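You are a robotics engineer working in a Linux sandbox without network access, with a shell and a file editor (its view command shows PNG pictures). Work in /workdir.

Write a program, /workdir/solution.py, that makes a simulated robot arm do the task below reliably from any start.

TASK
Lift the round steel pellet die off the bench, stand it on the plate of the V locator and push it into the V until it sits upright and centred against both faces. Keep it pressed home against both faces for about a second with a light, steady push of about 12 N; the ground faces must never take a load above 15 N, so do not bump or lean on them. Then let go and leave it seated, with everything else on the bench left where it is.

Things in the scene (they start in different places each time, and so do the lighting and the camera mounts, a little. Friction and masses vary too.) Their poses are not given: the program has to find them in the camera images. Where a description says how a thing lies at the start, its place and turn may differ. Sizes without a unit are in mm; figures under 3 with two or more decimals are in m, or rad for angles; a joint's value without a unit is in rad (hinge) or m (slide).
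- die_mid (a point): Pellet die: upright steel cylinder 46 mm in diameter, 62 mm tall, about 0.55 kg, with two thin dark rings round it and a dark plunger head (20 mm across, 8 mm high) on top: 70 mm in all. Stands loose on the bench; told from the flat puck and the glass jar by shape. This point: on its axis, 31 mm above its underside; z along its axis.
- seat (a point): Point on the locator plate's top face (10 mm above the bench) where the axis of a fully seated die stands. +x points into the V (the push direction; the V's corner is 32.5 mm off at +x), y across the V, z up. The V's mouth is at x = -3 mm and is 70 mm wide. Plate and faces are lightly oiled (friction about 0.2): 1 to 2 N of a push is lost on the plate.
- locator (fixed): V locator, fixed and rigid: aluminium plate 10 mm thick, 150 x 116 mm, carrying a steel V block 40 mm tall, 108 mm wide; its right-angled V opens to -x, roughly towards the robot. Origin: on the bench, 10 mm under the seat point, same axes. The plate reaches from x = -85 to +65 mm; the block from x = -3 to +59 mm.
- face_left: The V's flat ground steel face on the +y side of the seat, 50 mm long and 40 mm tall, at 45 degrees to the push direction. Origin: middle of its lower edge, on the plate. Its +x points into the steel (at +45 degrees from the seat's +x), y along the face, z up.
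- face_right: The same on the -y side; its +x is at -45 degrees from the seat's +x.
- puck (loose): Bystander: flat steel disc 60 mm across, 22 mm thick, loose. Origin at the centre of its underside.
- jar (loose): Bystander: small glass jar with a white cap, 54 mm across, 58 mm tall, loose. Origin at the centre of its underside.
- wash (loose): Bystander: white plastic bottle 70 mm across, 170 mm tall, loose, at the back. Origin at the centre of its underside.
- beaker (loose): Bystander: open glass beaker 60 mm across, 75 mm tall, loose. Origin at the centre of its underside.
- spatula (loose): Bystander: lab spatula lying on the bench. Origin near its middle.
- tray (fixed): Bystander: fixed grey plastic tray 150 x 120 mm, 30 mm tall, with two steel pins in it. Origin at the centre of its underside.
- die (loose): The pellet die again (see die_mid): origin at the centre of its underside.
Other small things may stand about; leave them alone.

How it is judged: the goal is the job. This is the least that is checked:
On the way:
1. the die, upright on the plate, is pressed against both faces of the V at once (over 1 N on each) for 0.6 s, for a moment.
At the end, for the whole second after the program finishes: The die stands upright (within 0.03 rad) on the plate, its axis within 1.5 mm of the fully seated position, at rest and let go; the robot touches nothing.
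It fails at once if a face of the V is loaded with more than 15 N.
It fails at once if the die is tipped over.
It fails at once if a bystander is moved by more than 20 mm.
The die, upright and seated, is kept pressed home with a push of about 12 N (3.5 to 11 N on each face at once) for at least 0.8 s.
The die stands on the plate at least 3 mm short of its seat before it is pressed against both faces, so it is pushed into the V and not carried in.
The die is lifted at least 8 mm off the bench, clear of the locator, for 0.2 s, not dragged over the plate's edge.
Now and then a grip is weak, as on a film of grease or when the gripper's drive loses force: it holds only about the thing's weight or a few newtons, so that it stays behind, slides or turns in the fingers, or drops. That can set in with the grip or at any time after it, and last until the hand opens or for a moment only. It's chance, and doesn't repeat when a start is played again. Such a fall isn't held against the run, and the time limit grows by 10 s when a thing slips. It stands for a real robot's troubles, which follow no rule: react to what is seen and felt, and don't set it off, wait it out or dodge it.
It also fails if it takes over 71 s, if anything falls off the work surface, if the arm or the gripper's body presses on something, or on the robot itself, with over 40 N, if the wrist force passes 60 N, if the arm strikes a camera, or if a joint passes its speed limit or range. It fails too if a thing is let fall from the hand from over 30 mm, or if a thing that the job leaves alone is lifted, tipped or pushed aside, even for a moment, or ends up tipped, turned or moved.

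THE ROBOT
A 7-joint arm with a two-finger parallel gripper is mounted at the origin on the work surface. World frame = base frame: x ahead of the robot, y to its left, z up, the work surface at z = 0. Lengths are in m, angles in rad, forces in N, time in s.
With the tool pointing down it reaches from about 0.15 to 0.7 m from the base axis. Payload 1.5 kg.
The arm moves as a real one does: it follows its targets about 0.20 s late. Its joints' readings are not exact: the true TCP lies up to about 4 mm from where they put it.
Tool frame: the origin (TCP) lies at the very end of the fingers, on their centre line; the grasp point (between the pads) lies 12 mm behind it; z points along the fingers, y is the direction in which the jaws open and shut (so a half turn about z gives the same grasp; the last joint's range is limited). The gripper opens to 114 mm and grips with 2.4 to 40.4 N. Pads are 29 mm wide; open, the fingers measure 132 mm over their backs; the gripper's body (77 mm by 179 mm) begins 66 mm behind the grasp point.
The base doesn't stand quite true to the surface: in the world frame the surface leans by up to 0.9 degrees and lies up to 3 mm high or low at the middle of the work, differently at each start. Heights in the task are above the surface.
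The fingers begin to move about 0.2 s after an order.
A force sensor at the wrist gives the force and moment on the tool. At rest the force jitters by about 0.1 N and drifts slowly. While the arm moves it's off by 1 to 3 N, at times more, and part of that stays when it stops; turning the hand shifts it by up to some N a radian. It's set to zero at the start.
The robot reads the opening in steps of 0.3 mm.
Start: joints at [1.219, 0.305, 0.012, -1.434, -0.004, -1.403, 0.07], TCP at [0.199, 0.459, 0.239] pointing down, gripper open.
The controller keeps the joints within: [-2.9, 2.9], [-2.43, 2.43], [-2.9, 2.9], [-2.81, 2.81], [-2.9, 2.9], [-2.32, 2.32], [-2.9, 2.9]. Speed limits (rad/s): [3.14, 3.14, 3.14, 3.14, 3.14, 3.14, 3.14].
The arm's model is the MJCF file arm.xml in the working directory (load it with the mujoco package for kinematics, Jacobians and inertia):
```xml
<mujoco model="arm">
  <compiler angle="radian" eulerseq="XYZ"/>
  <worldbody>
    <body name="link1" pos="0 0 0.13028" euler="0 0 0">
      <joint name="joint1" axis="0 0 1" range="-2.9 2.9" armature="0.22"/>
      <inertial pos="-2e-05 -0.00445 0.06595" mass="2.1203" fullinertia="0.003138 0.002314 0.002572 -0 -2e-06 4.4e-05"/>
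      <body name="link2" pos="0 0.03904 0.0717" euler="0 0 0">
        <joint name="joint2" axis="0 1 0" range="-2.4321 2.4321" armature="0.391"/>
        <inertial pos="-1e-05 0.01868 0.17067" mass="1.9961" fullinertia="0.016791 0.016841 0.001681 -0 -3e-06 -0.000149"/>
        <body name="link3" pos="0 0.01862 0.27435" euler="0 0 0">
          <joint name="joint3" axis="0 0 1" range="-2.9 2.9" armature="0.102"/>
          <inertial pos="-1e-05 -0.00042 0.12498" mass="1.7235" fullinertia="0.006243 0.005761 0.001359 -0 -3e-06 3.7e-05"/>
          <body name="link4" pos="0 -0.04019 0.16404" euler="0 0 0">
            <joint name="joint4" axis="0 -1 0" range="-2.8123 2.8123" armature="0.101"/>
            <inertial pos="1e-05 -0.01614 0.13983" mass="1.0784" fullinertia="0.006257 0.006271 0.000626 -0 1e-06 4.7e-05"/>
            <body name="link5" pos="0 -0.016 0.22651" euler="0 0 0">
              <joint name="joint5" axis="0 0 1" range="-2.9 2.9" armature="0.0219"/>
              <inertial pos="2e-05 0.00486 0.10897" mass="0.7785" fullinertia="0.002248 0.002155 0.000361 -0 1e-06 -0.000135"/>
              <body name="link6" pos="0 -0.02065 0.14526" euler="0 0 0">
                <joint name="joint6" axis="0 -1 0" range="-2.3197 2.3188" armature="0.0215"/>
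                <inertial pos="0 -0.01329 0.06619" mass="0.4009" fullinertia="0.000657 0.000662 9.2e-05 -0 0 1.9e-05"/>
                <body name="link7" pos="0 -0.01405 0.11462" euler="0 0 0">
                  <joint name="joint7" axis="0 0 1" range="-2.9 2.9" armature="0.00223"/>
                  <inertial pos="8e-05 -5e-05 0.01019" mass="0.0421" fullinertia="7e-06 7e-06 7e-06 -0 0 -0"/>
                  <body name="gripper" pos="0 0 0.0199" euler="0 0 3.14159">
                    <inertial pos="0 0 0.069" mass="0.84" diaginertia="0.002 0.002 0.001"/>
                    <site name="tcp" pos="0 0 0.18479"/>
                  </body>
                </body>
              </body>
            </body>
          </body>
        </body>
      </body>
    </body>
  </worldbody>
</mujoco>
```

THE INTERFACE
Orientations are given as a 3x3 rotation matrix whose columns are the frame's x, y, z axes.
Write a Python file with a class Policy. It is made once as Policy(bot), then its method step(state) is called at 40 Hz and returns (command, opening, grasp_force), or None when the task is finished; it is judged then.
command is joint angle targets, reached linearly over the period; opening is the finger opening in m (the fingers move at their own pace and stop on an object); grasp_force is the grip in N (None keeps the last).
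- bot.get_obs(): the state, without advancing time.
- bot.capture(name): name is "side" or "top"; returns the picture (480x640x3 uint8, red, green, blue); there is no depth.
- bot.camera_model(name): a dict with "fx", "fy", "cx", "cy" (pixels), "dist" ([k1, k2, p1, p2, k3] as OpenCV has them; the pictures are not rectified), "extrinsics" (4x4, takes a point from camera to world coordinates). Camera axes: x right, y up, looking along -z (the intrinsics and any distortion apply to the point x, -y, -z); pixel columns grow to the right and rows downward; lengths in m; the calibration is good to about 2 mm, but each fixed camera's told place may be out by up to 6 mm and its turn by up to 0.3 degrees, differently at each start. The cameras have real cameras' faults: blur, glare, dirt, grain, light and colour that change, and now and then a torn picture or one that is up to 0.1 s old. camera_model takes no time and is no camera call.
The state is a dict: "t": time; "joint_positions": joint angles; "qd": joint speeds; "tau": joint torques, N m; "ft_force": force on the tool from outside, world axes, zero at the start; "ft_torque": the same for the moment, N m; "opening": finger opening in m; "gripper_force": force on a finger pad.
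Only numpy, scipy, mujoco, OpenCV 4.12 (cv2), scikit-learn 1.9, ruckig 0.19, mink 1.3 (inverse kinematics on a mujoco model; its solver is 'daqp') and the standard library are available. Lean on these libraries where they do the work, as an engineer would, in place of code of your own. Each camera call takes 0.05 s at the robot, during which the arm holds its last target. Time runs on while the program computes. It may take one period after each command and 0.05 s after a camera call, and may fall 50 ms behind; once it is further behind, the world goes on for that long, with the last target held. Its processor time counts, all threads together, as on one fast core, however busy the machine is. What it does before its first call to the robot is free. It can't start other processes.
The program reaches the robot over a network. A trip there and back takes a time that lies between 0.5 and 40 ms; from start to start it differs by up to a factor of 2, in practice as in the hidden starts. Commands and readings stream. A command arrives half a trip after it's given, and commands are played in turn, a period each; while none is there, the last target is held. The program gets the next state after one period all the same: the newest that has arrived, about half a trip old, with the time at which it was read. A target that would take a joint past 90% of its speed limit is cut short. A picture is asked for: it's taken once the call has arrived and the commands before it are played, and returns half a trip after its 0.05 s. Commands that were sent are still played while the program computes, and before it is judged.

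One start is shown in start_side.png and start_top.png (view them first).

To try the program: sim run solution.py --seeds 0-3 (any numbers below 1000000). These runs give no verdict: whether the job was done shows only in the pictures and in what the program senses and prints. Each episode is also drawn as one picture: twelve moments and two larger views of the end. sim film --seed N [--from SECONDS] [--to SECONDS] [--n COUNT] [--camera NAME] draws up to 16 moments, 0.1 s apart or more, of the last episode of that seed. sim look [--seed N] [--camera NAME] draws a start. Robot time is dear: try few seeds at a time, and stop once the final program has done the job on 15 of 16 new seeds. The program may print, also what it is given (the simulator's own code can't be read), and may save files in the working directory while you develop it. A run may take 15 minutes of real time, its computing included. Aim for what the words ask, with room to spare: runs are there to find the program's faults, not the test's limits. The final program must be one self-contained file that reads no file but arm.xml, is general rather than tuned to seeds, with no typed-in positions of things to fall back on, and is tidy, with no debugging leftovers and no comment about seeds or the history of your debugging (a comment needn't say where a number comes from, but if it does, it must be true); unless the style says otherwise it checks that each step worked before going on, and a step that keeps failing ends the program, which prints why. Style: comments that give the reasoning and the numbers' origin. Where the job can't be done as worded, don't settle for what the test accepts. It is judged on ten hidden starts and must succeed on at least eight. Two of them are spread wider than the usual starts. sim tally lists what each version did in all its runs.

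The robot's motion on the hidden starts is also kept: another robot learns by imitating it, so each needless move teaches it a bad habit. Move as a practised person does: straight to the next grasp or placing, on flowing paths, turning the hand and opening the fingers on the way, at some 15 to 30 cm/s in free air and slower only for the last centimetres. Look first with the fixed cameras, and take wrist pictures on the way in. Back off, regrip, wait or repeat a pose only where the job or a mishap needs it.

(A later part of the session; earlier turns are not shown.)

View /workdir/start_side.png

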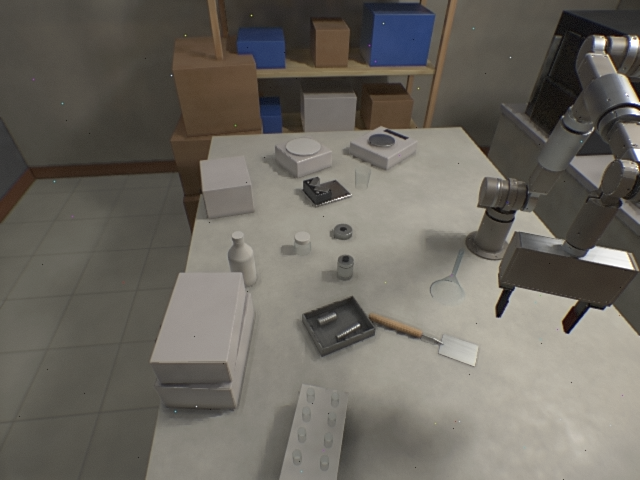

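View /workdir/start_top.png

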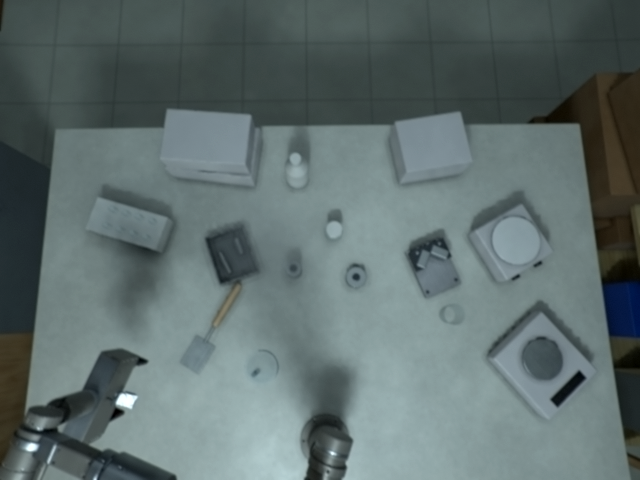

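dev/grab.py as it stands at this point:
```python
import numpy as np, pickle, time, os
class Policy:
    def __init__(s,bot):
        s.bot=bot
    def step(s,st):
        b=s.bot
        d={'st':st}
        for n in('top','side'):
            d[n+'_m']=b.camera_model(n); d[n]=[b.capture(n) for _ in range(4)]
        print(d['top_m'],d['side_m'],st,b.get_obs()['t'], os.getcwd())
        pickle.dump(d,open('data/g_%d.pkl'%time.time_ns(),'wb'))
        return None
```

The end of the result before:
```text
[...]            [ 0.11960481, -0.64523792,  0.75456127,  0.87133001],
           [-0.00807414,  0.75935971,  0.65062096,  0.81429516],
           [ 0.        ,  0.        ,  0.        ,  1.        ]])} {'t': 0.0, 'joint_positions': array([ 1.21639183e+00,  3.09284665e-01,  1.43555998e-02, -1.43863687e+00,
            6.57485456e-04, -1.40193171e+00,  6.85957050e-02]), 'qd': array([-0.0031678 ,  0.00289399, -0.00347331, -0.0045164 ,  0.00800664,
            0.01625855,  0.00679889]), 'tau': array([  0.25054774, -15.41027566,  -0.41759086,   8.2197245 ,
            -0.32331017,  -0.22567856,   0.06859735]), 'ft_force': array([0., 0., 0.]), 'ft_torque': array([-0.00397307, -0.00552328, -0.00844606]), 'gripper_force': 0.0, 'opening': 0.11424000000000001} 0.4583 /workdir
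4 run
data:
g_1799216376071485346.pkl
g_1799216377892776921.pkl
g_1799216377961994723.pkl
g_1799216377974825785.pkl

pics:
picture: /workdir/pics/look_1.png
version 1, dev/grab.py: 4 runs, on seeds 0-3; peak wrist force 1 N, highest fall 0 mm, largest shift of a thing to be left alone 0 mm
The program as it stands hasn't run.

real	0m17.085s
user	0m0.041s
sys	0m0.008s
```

```bash
cd /workdir; sed -i '/print(/d' dev/grab.py; sim run dev/grab.py --seeds 4-15 | grep -c ran; cat > dev/rect.py <<'E'
import numpy as np, cv2, pickle, glob
def proj(m,P):
    E=np.linalg.inv(m['extrinsics']); c=(P@E[:3,:3].T+E[:3,3])*[1,-1,-1]
    x=c[...,0]/c[...,2];y=c[...,1]/c[...,2];k1,k2,p1,p2,k3=m['dist'];r=x*x+y*y;f=1+r*(k1+r*(k2+r*k3))
    return np.stack([m['fx']*(x*f+2*p1*x*y+p2*(r+2*x*x))+m['cx'],m['fy']*(y*f+p1*(r+2*y*y)+2*p2*x*y)+m['cy']],-1)
def load(): return [pickle.load(open(f,'rb')) for f in sorted(glob.glob('data/g_*.pkl'))]
if __name__=='__main__':
    D=load()
    for n,(a,b,c,d) in (('top',(150,350,200,520)),('side',(140,340,200,520))):
        ims=[cv2.resize(np.median(x[n],0).astype(np.uint8)[a:b,c:d],None,fx=1.6,fy=1.6,interpolation=cv2.INTER_CUBIC) for x in D]
        cv2.imwrite('pics/m_%s.png'%n,np.vstack([np.hstack(ims[i:i+4]) for i in range(0,16,4)])[...,::-1])
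E
python3 dev/rect.py
```

View /workdir/pics/m_top.png

View /workdir/pics/m_side.png

```text
12
```

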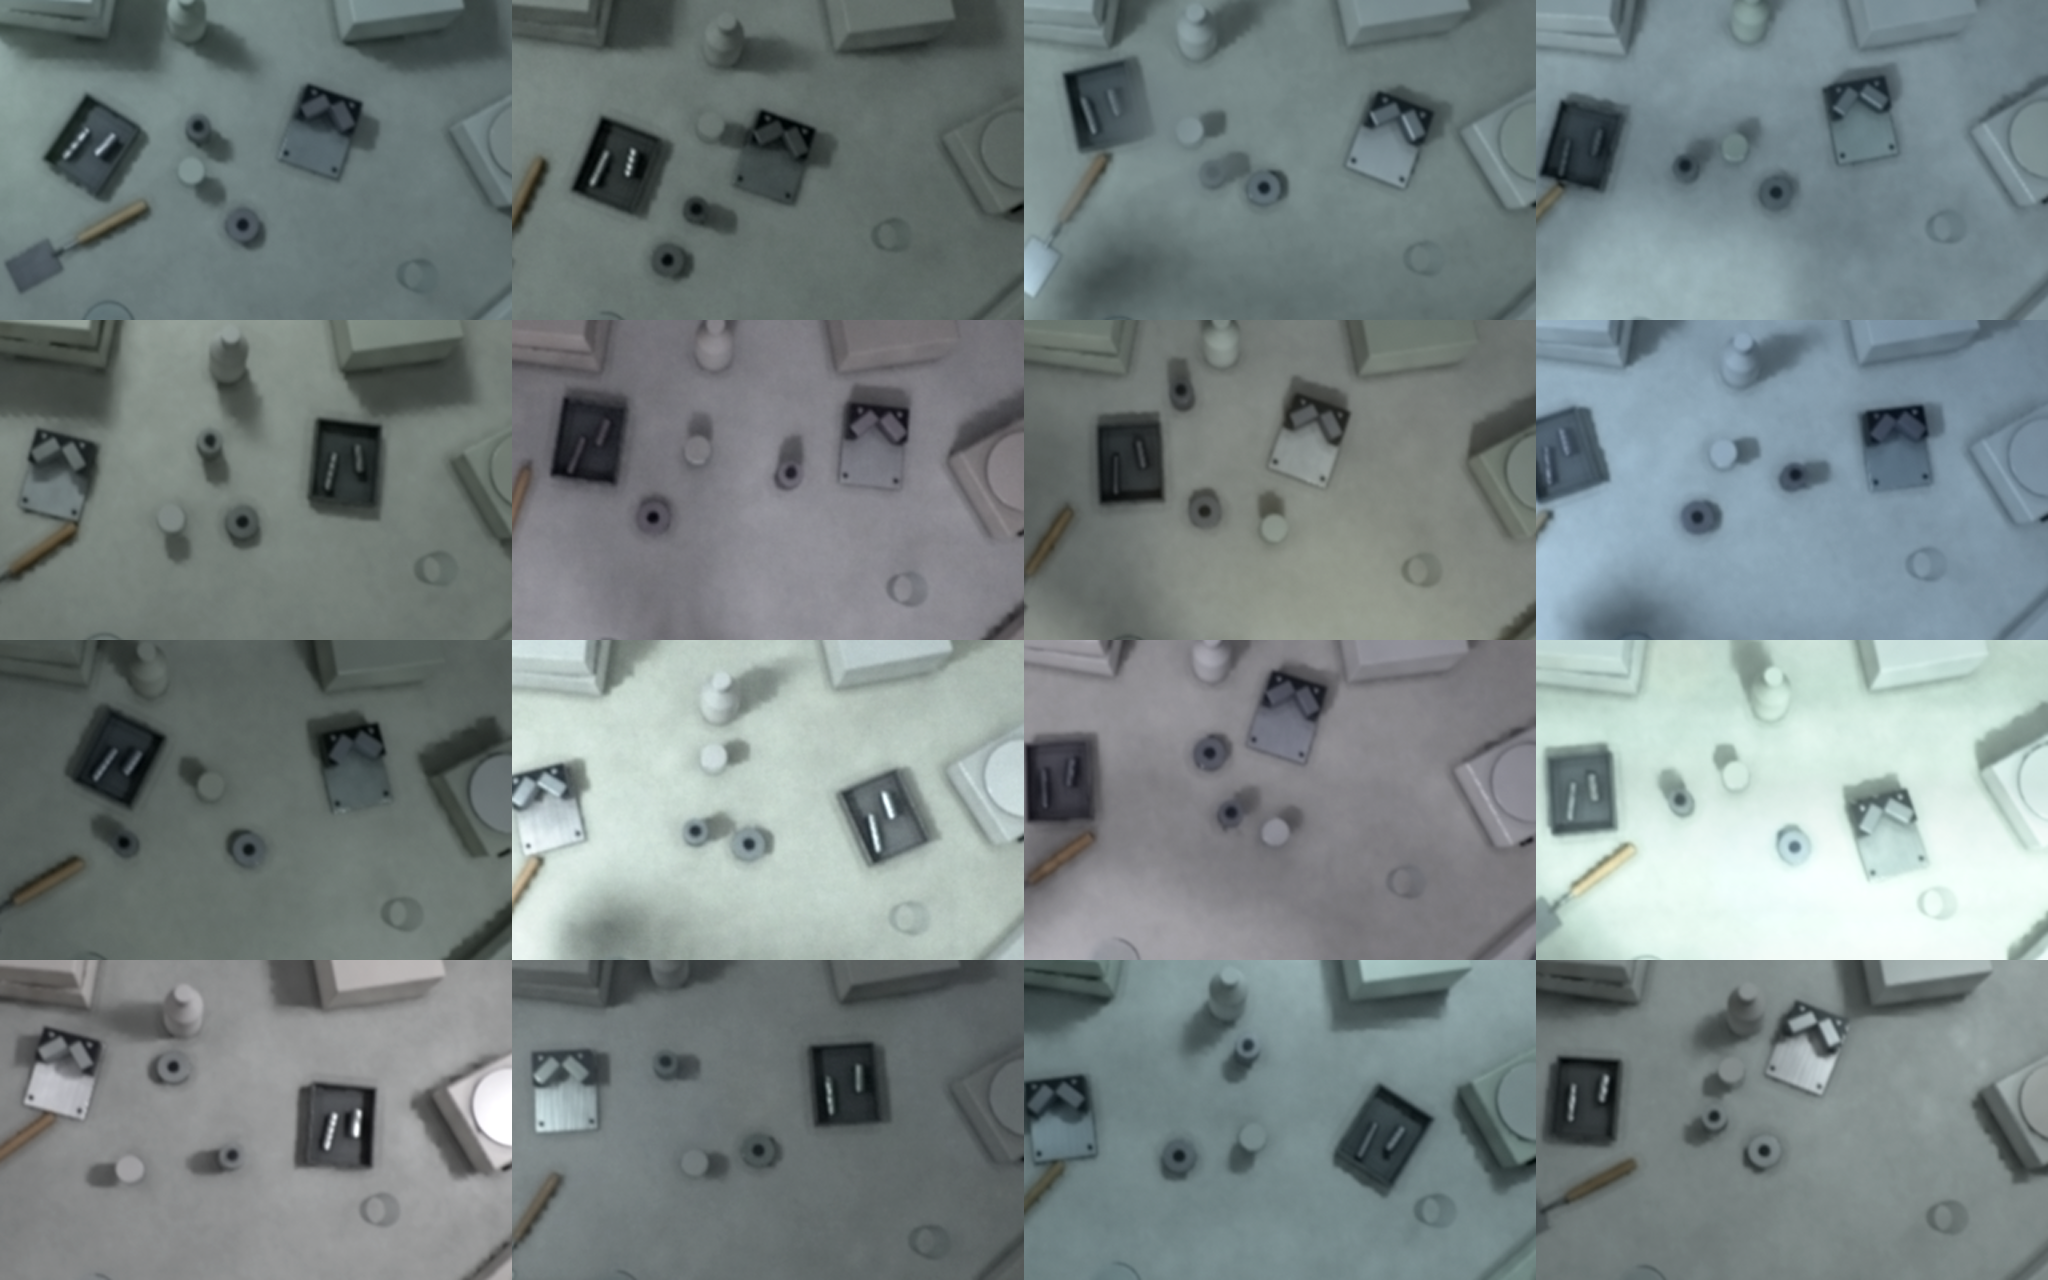

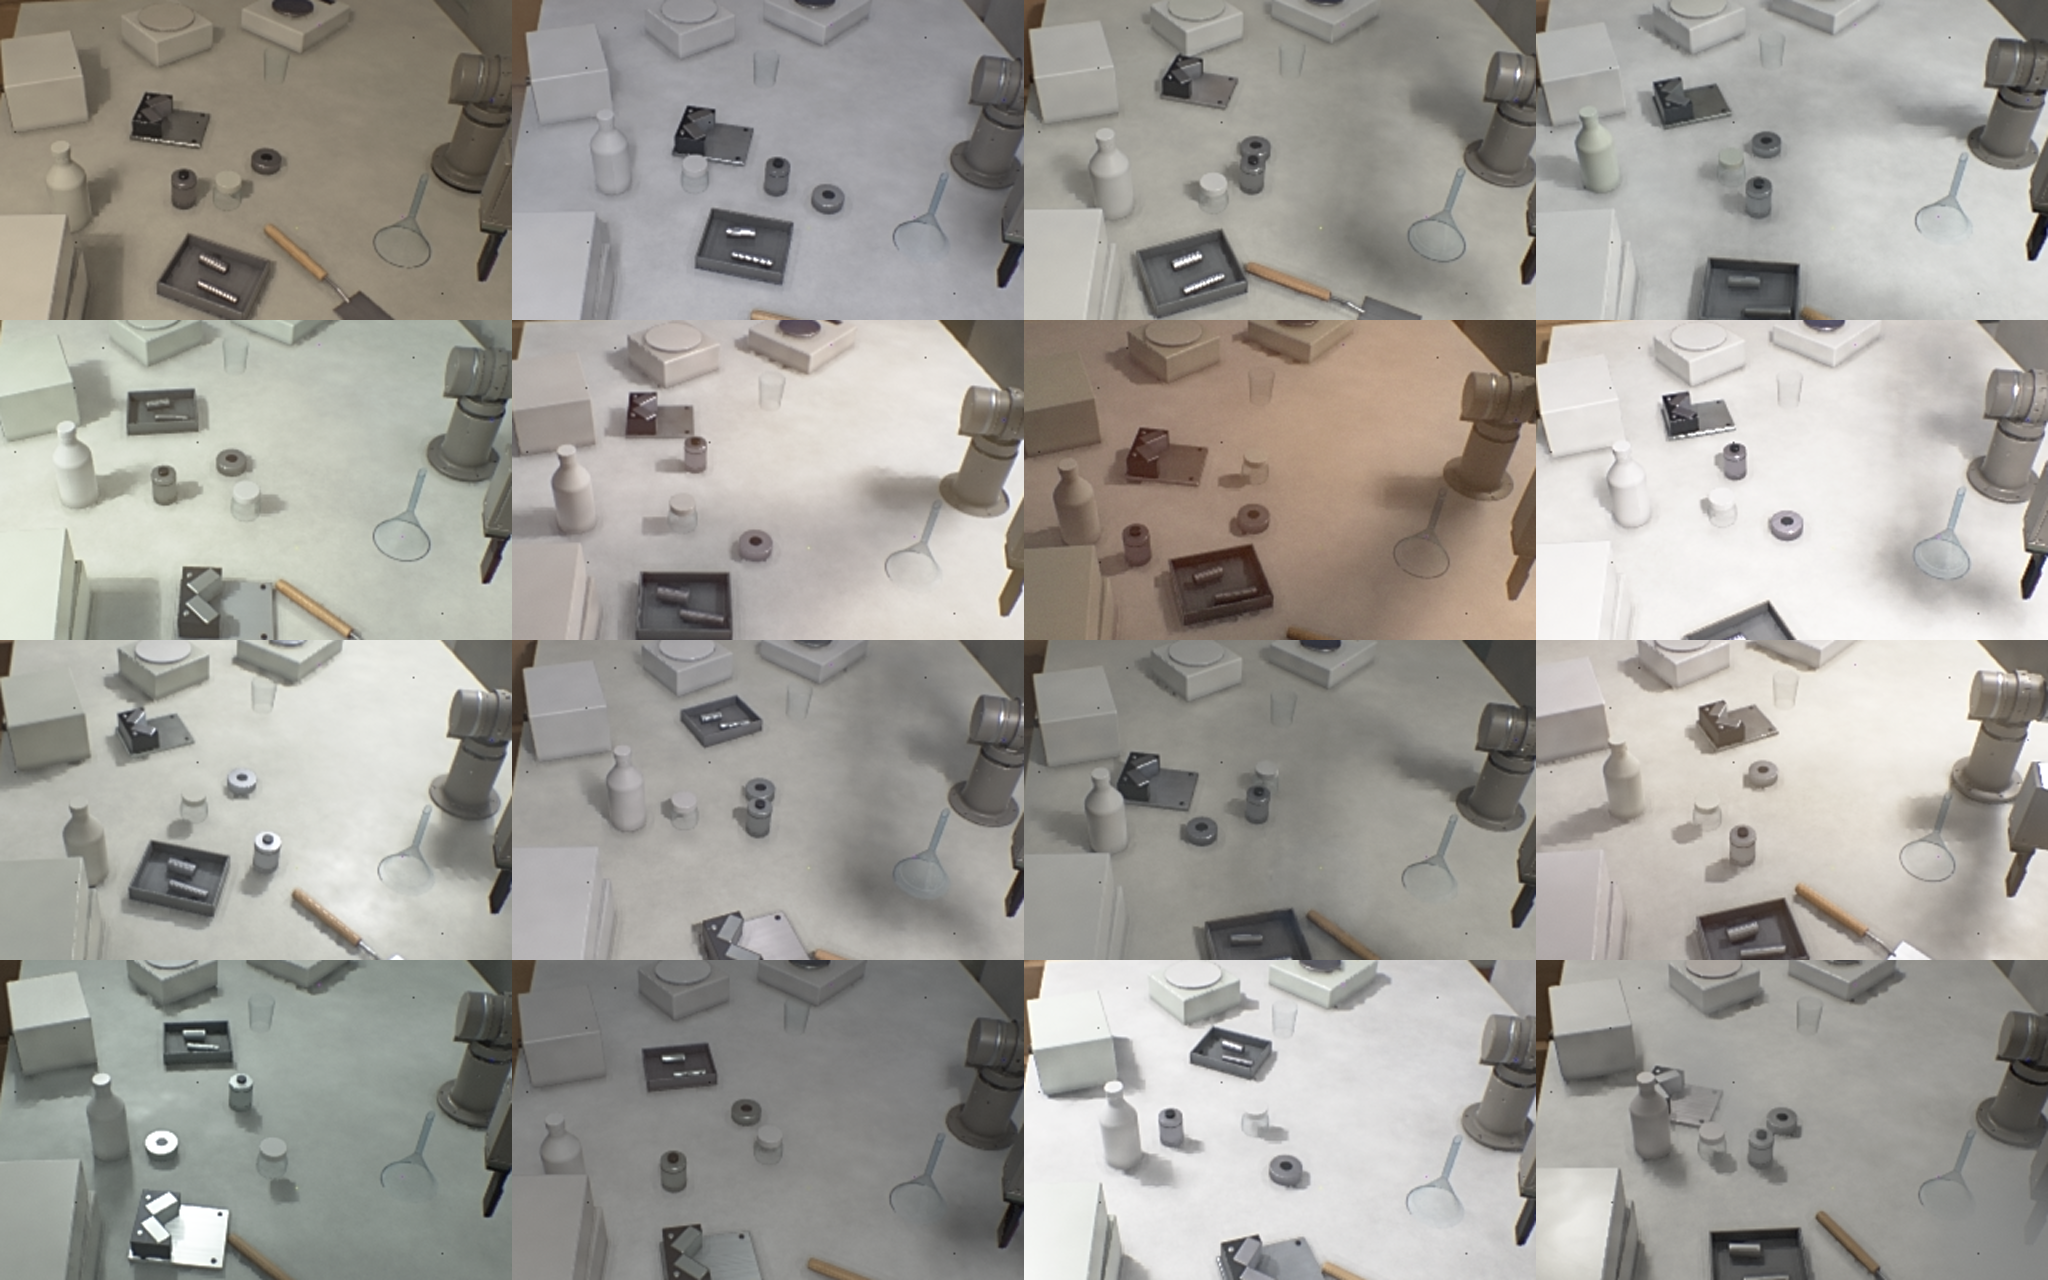

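```bash
cd /workdir; cat > dev/zoom.py <<'E'
import sys; sys.path.insert(0,'dev')
from rect import *
D=load()
L=[(320,130),(775-512,155),(1390-1024,138),(1860-1536,120),(60,155),(875-512,125),(1310-1024,118),(1897-1536,128),(355,125),(545-512,170),(1288-1024,75),(1888-1536,192),(62,112),(566-512,130),(1060-1024,158),(1808-1536,88)]
Di=[(198,128),(695-512,208),(1212-1024,175),(1685-1536,166),(209,121),(790-512,152),(1181-1024,70),(1795-1536,154),(124,203),(695-512,191),(1231-1024,172),(1680-1536,160),(232,196),(665-512,102),(1247-1024,86),(1714-1536,156)]
def back(m,uv,z):
    K=np.array([[m['fx'],0,m['cx']],[0,m['fy'],m['cy']],[0,0,1]])
    x,y=cv2.undistortPoints(np.array([[uv]],float),K,m['dist'])[0,0]
    E=m['extrinsics'];d=E[:3,:3]@[x,-y,-1];return E[:3,3]+d*(z-E[2,3])/d[2]
LP=[back(d['top_m'],(l[0]/1.6+200,l[1]/1.6+150),.02) for d,l in zip(D,L)]
DP=[back(d['top_m'],(l[0]/1.6+200,l[1]/1.6+150),.07) for d,l in zip(D,Di)]
if __name__=='__main__':
  print(np.round(np.c_[LP,DP],3))
  for nm,PP,h,f in(('loc',LP,40,6),('die',DP,20,6)):
    ims=[]
    for d,P in zip(D,PP):
        for n in('top','side'):
            u,v=proj(d[n+'_m'],P-[0,0,.02*(nm=='die')]).astype(int)
            im=np.mean(d[n],0)[v-h:v+h,u-h:u+h]; im=(im-im.min())/(im.max()-im.min())*255
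            ims.append(cv2.resize(im.astype(np.uint8),None,fx=f,fy=f,interpolation=cv2.INTER_CUBIC))
    k=4 if nm=='loc' else 8
    if nm=='loc': ims=ims[:4]+ims[8:12]+ims[18:20]+ims[24:28]+ims[30:]
    cv2.imwrite('pics/z_%s.png'%nm,np.vstack([np.hstack(ims[i:i+k]) for i in range(0,len(ims),k)])[...,::-1])
E
python3 dev/zoom.py
```

View /workdir/pics/z_loc.png

View /workdir/pics/z_die.png

```text
[[ 0.571 -0.206  0.02   0.561  0.02   0.07 ]
 [ 0.546 -0.126  0.02   0.441  0.021  0.07 ]
 [ 0.57  -0.313  0.02   0.498  0.012  0.07 ]
 [ 0.598 -0.227  0.02   0.511  0.097  0.07 ]
 [ 0.53   0.271  0.02   0.589 -0.001  0.07 ]
 [ 0.604 -0.313  0.02   0.545 -0.149  0.07 ]
 [ 0.613 -0.151  0.02   0.689  0.089  0.07 ]
 [ 0.575 -0.305  0.02   0.522 -0.109  0.07 ]
 [ 0.603 -0.305  0.02   0.444  0.115  0.07 ]
 [ 0.528  0.307  0.02   0.477  0.031  0.07 ]
 [ 0.672 -0.131  0.02   0.482 -0.026  0.07 ]
 [ 0.463 -0.267  0.02   0.518  0.113  0.07 ]
 [ 0.616  0.25   0.02   0.458 -0.06   0.07 ]
 [ 0.585  0.275  0.02   0.626  0.087  0.07 ]
 [ 0.505  0.294  0.02   0.636 -0.043  0.07 ]
 [ 0.654 -0.117  0.02   0.515  0.055  0.07 ]]
```

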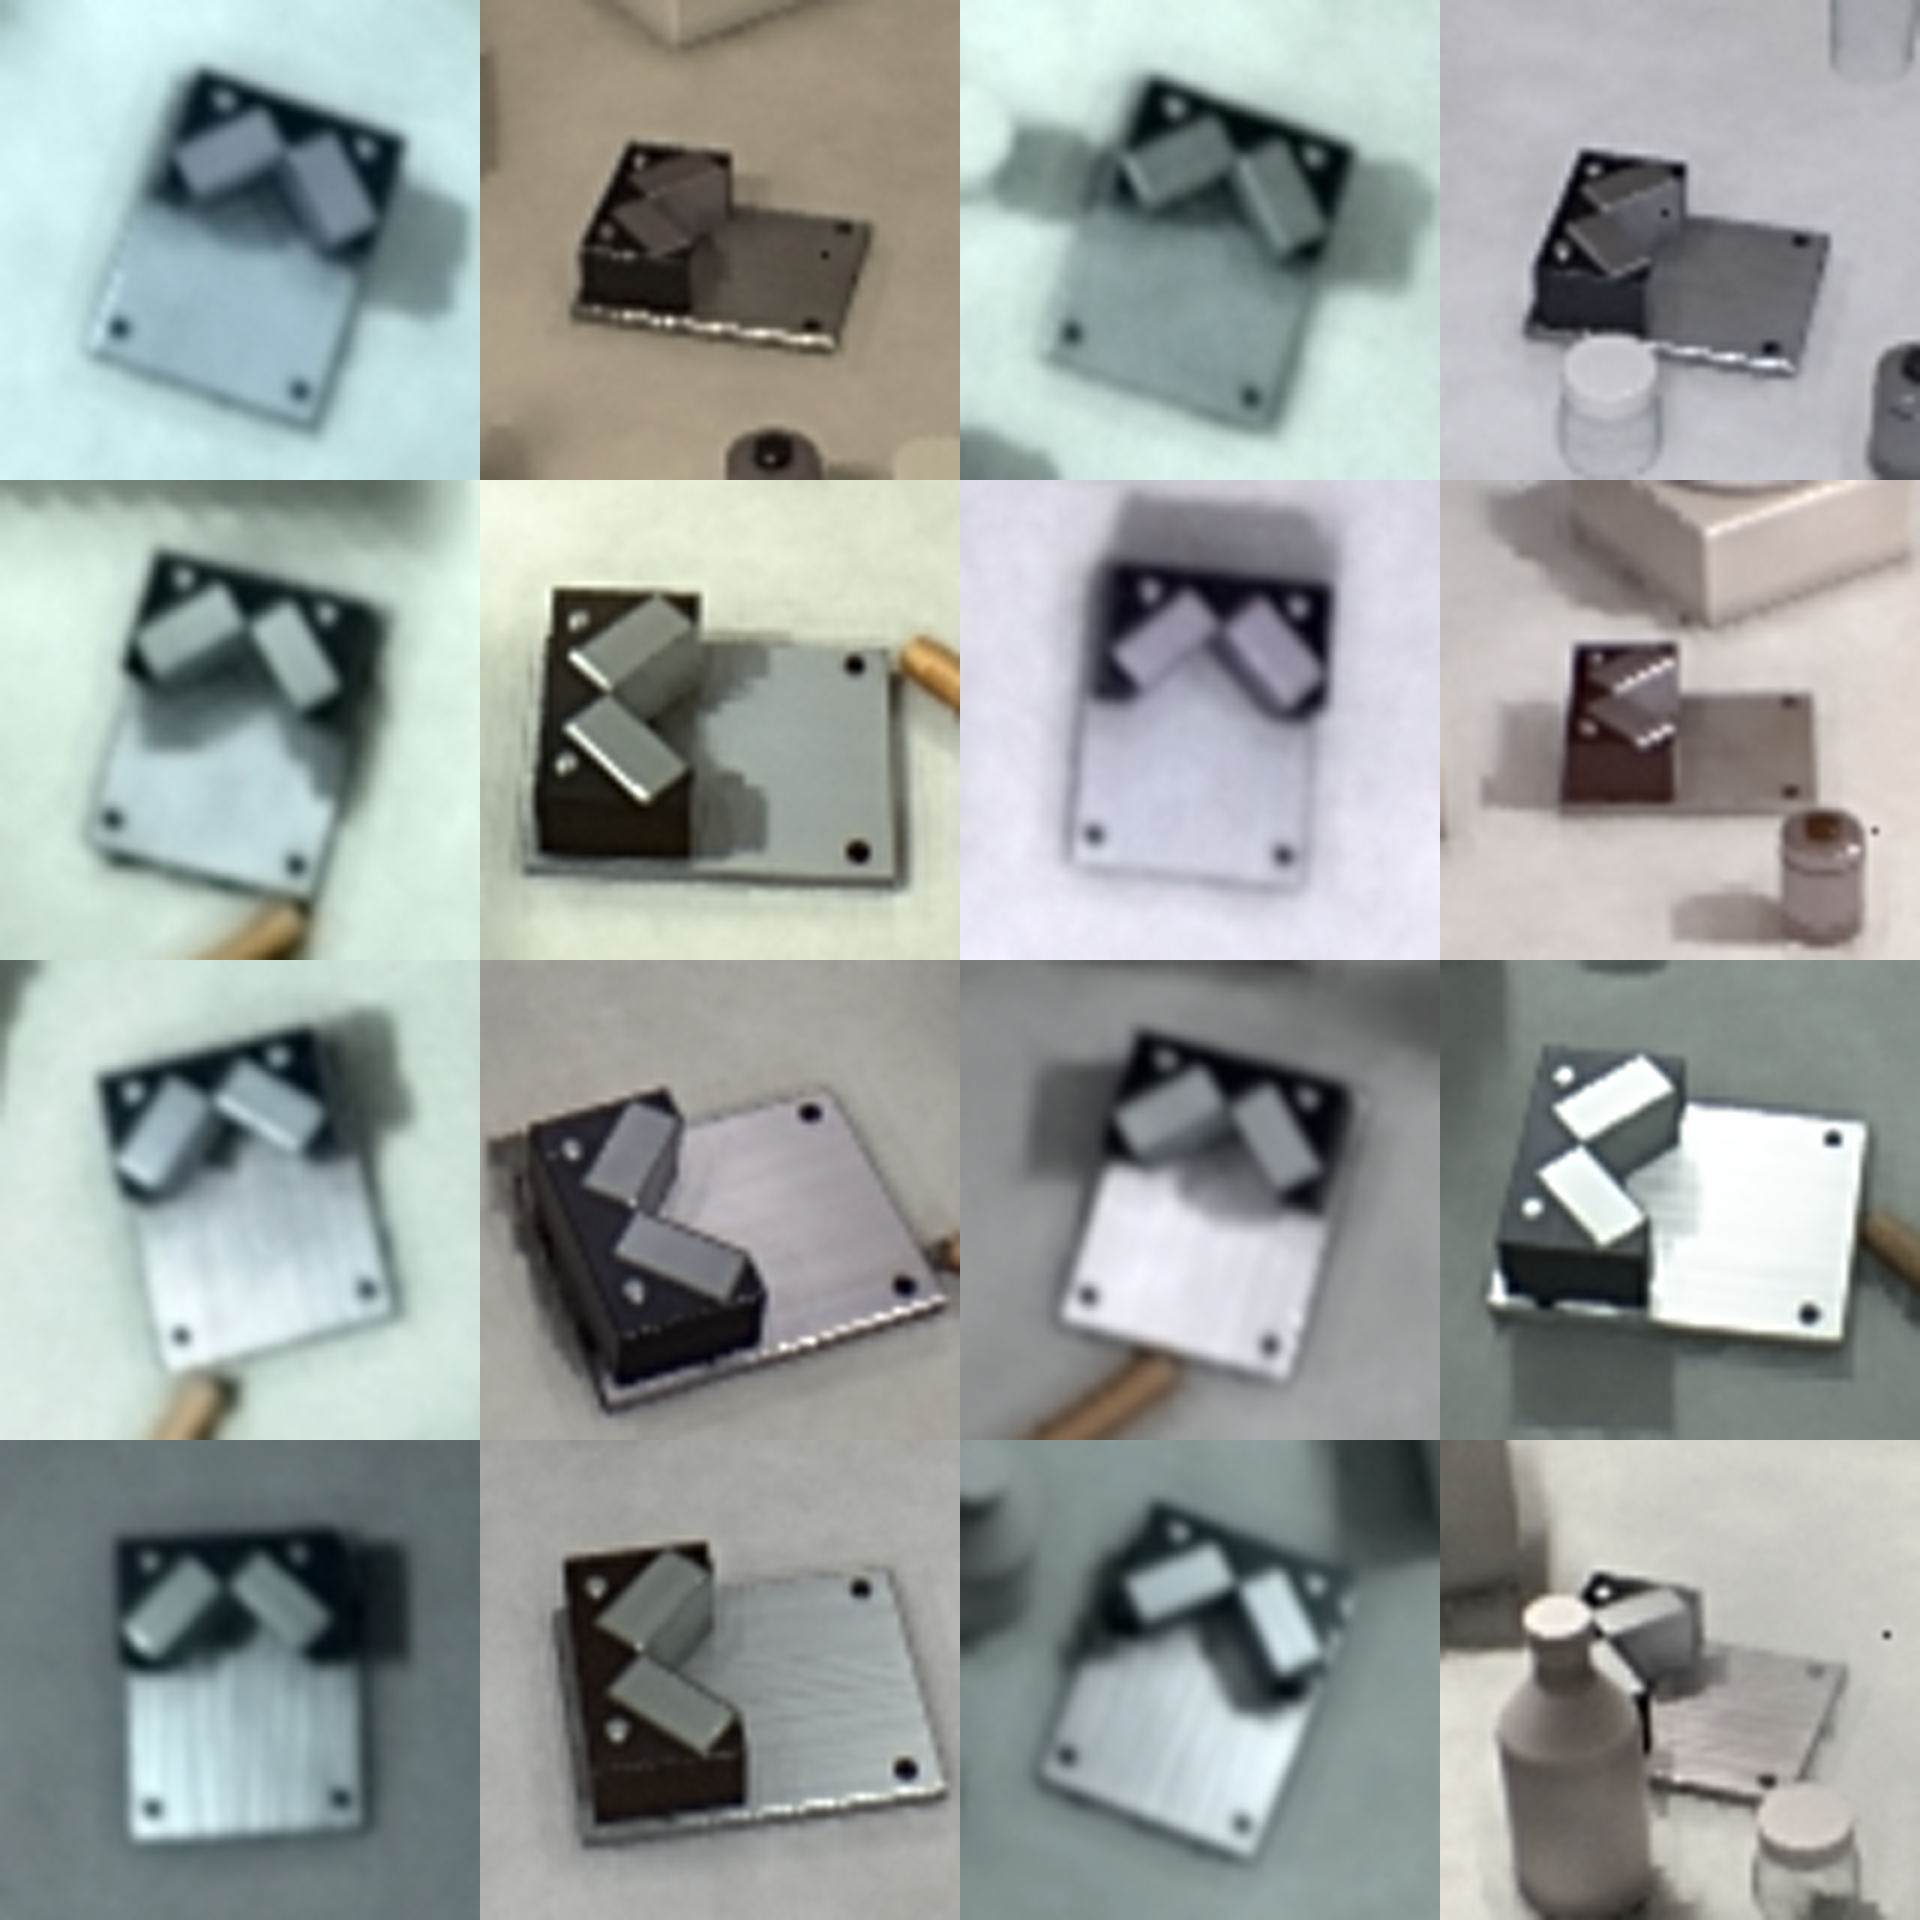

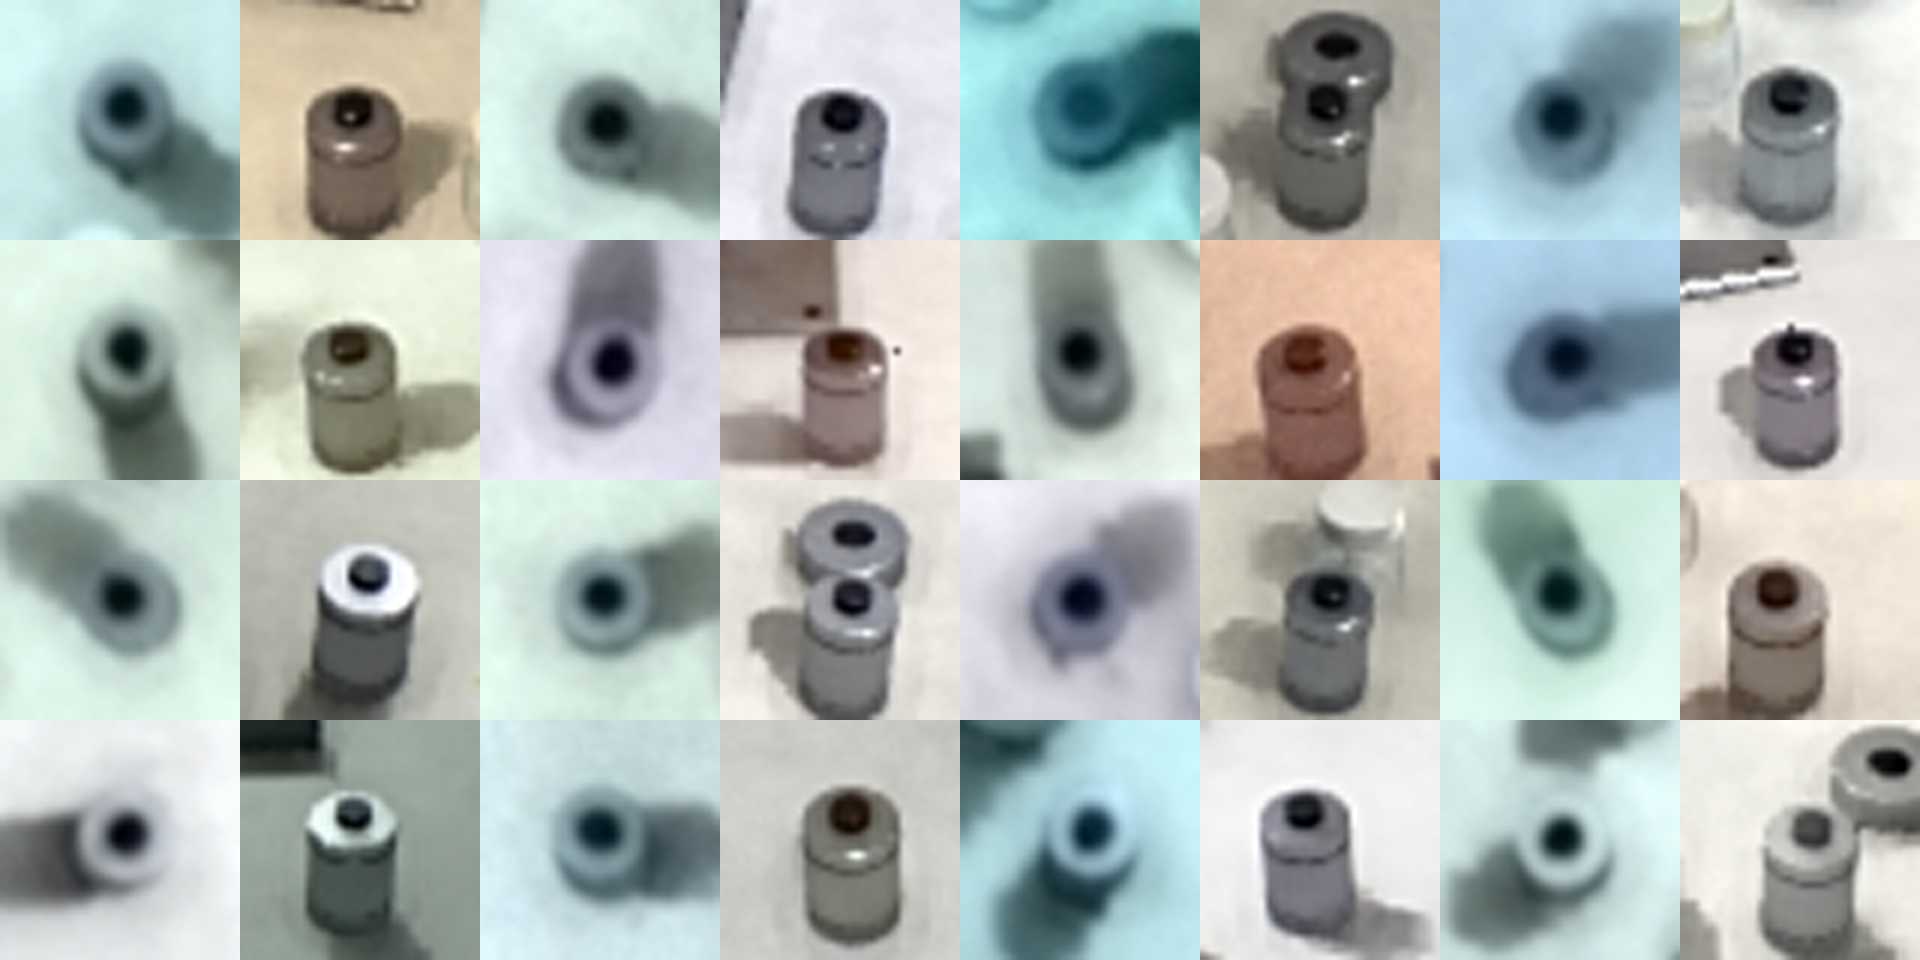

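```bash
cd /workdir; cat > dev/geo.py <<'E'
import sys; sys.path.insert(0,'dev')
from zoom import *
from scipy.optimize import minimize
def rect(d,n,pose,z,res=.0005,ext=.1):
    g=np.arange(-ext,ext,res);X,Y=np.meshgrid(-g,-g,indexing='ij');c,s=np.cos(pose[2]),np.sin(pose[2])
    P=np.stack([pose[0]+c*X-s*Y,pose[1]+s*X+c*Y,X*0+z],-1);uv=proj(d[n+'_m'],P).astype(np.float32)
    return cv2.remap(np.log(np.mean(d[n],(0,3))+5).astype(np.float32),uv[...,0],uv[...,1],cv2.INTER_CUBIC)
res=.002
g=np.arange(-.1,.1,res);X,Y=np.meshgrid(-g,-g,indexing='ij');Y=abs(Y)
a=((X-.0325)+Y)/2**.5;b=(-(X-.0325)+Y)/2**.5
T=np.ones_like(X);T[(X>-.003)&(X<.059)&(Y<.054)&(a>0)]=0;T[(a>0)&(a<.024)&(b>0)&(b<.05)]=.8
T=cv2.GaussianBlur(T,(0,0),1.2);M=(X>.0)&(X<.066)&(Y<.056)&(a>-.003)
acc={}
for d,P in zip(D,LP):
  for n in('top','side'):
    f=lambda p:-np.corrcoef(rect(d,n,p*[.01,.01,.1],.05,res)[M],T[M])[0,1]
    r=min((minimize(f,x0:=np.array([P[0]*100,P[1]*100,y]),method='Nelder-Mead',options=dict(initial_simplex=x0+np.vstack([np.zeros(3),np.eye(3)*.7]),xatol=.01)) for y in(-3,0,3)),key=lambda r:r.fun)
    print(n,np.round(r.x*[10,10,5.73],1),round(r.fun,2),end=' ')
    if r.fun<-.7:
      for z in(.05,.01): acc.setdefault((n,z),[]).append(rect(d,n,r.x*[.01,.01,.1],z,.00025))
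  print()
ims=[]
for k,v in acc.items():
    im=cv2.cvtColor(cv2.normalize(np.mean(v,0),None,0,255,cv2.NORM_MINMAX).astype(np.uint8),8)
    for i in range(0,800,40):
        for j in range(0,800,40): cv2.circle(im,(i,j),2 if i==400 or j==400 else 1,(0,0,255),-1)
    ims.append(im)
cv2.imwrite('pics/geo.png',np.vstack([np.hstack(ims[:2]),np.hstack(ims[2:])]))
E
python3 dev/geo.py
```

View /workdir/pics/geo.png

```text
top [ 580.3 -208.8  -18.5] -0.89 side [ 579.5 -204.3  -18.6] -0.78 
top [ 552.9 -127.3  -18.8] -0.87 side [ 558.1 -111.2  -19.1] -0.79 
top [ 579.5 -315.3  -21.8] -0.86 side [ 573.6 -303.6  -22.4] -0.81 
top [ 610.3 -226.1    9.7] -0.9 side [ 614.7 -229.     9. ] -0.8 
top [543.8 273.6 -12.8] -0.83 side [547.  275.5 -13.4] -0.81 
top [ 615.5 -309.9   -5.4] -0.88 side [ 613.8 -303.2   -6.3] -0.81 
top [ 621.5 -152.   -19.6] -0.87 side [ 626.9 -145.4  -19.5] -0.82 
top [ 586.2 -301.2    5.7] -0.9 side [ 593.4 -289.     6.8] -0.71 
top [ 611.4 -300.1   12.3] -0.86 side [ 609.2 -304.2   13.7] -0.78 
top [542.9 309.7  12.2] -0.86 side [540.4 319.3  14.5] -0.59 
top [ 680.  -131.6  -16.5] -0.9 side [ 680.9 -115.3  -16.4] -0.8 
top [ 472.3 -259.2   14.7] -0.79 side [ 485.4 -258.3   15.9] -0.66 
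top [626.7 244.3 -14.8] -0.88 side [629.2 241.1 -15. ] -0.62 
top [597.9 280.2   1.9] -0.83 side [590.8 275.5   1.2] -0.85 
top [516.7 295.7   8.4] -0.86 side [524.9 294.4   7.9] -0.75 
top [ 667.2 -120.   -19.9] -0.78 side [ 663.9 -110.8  -21.7] -0.58
```

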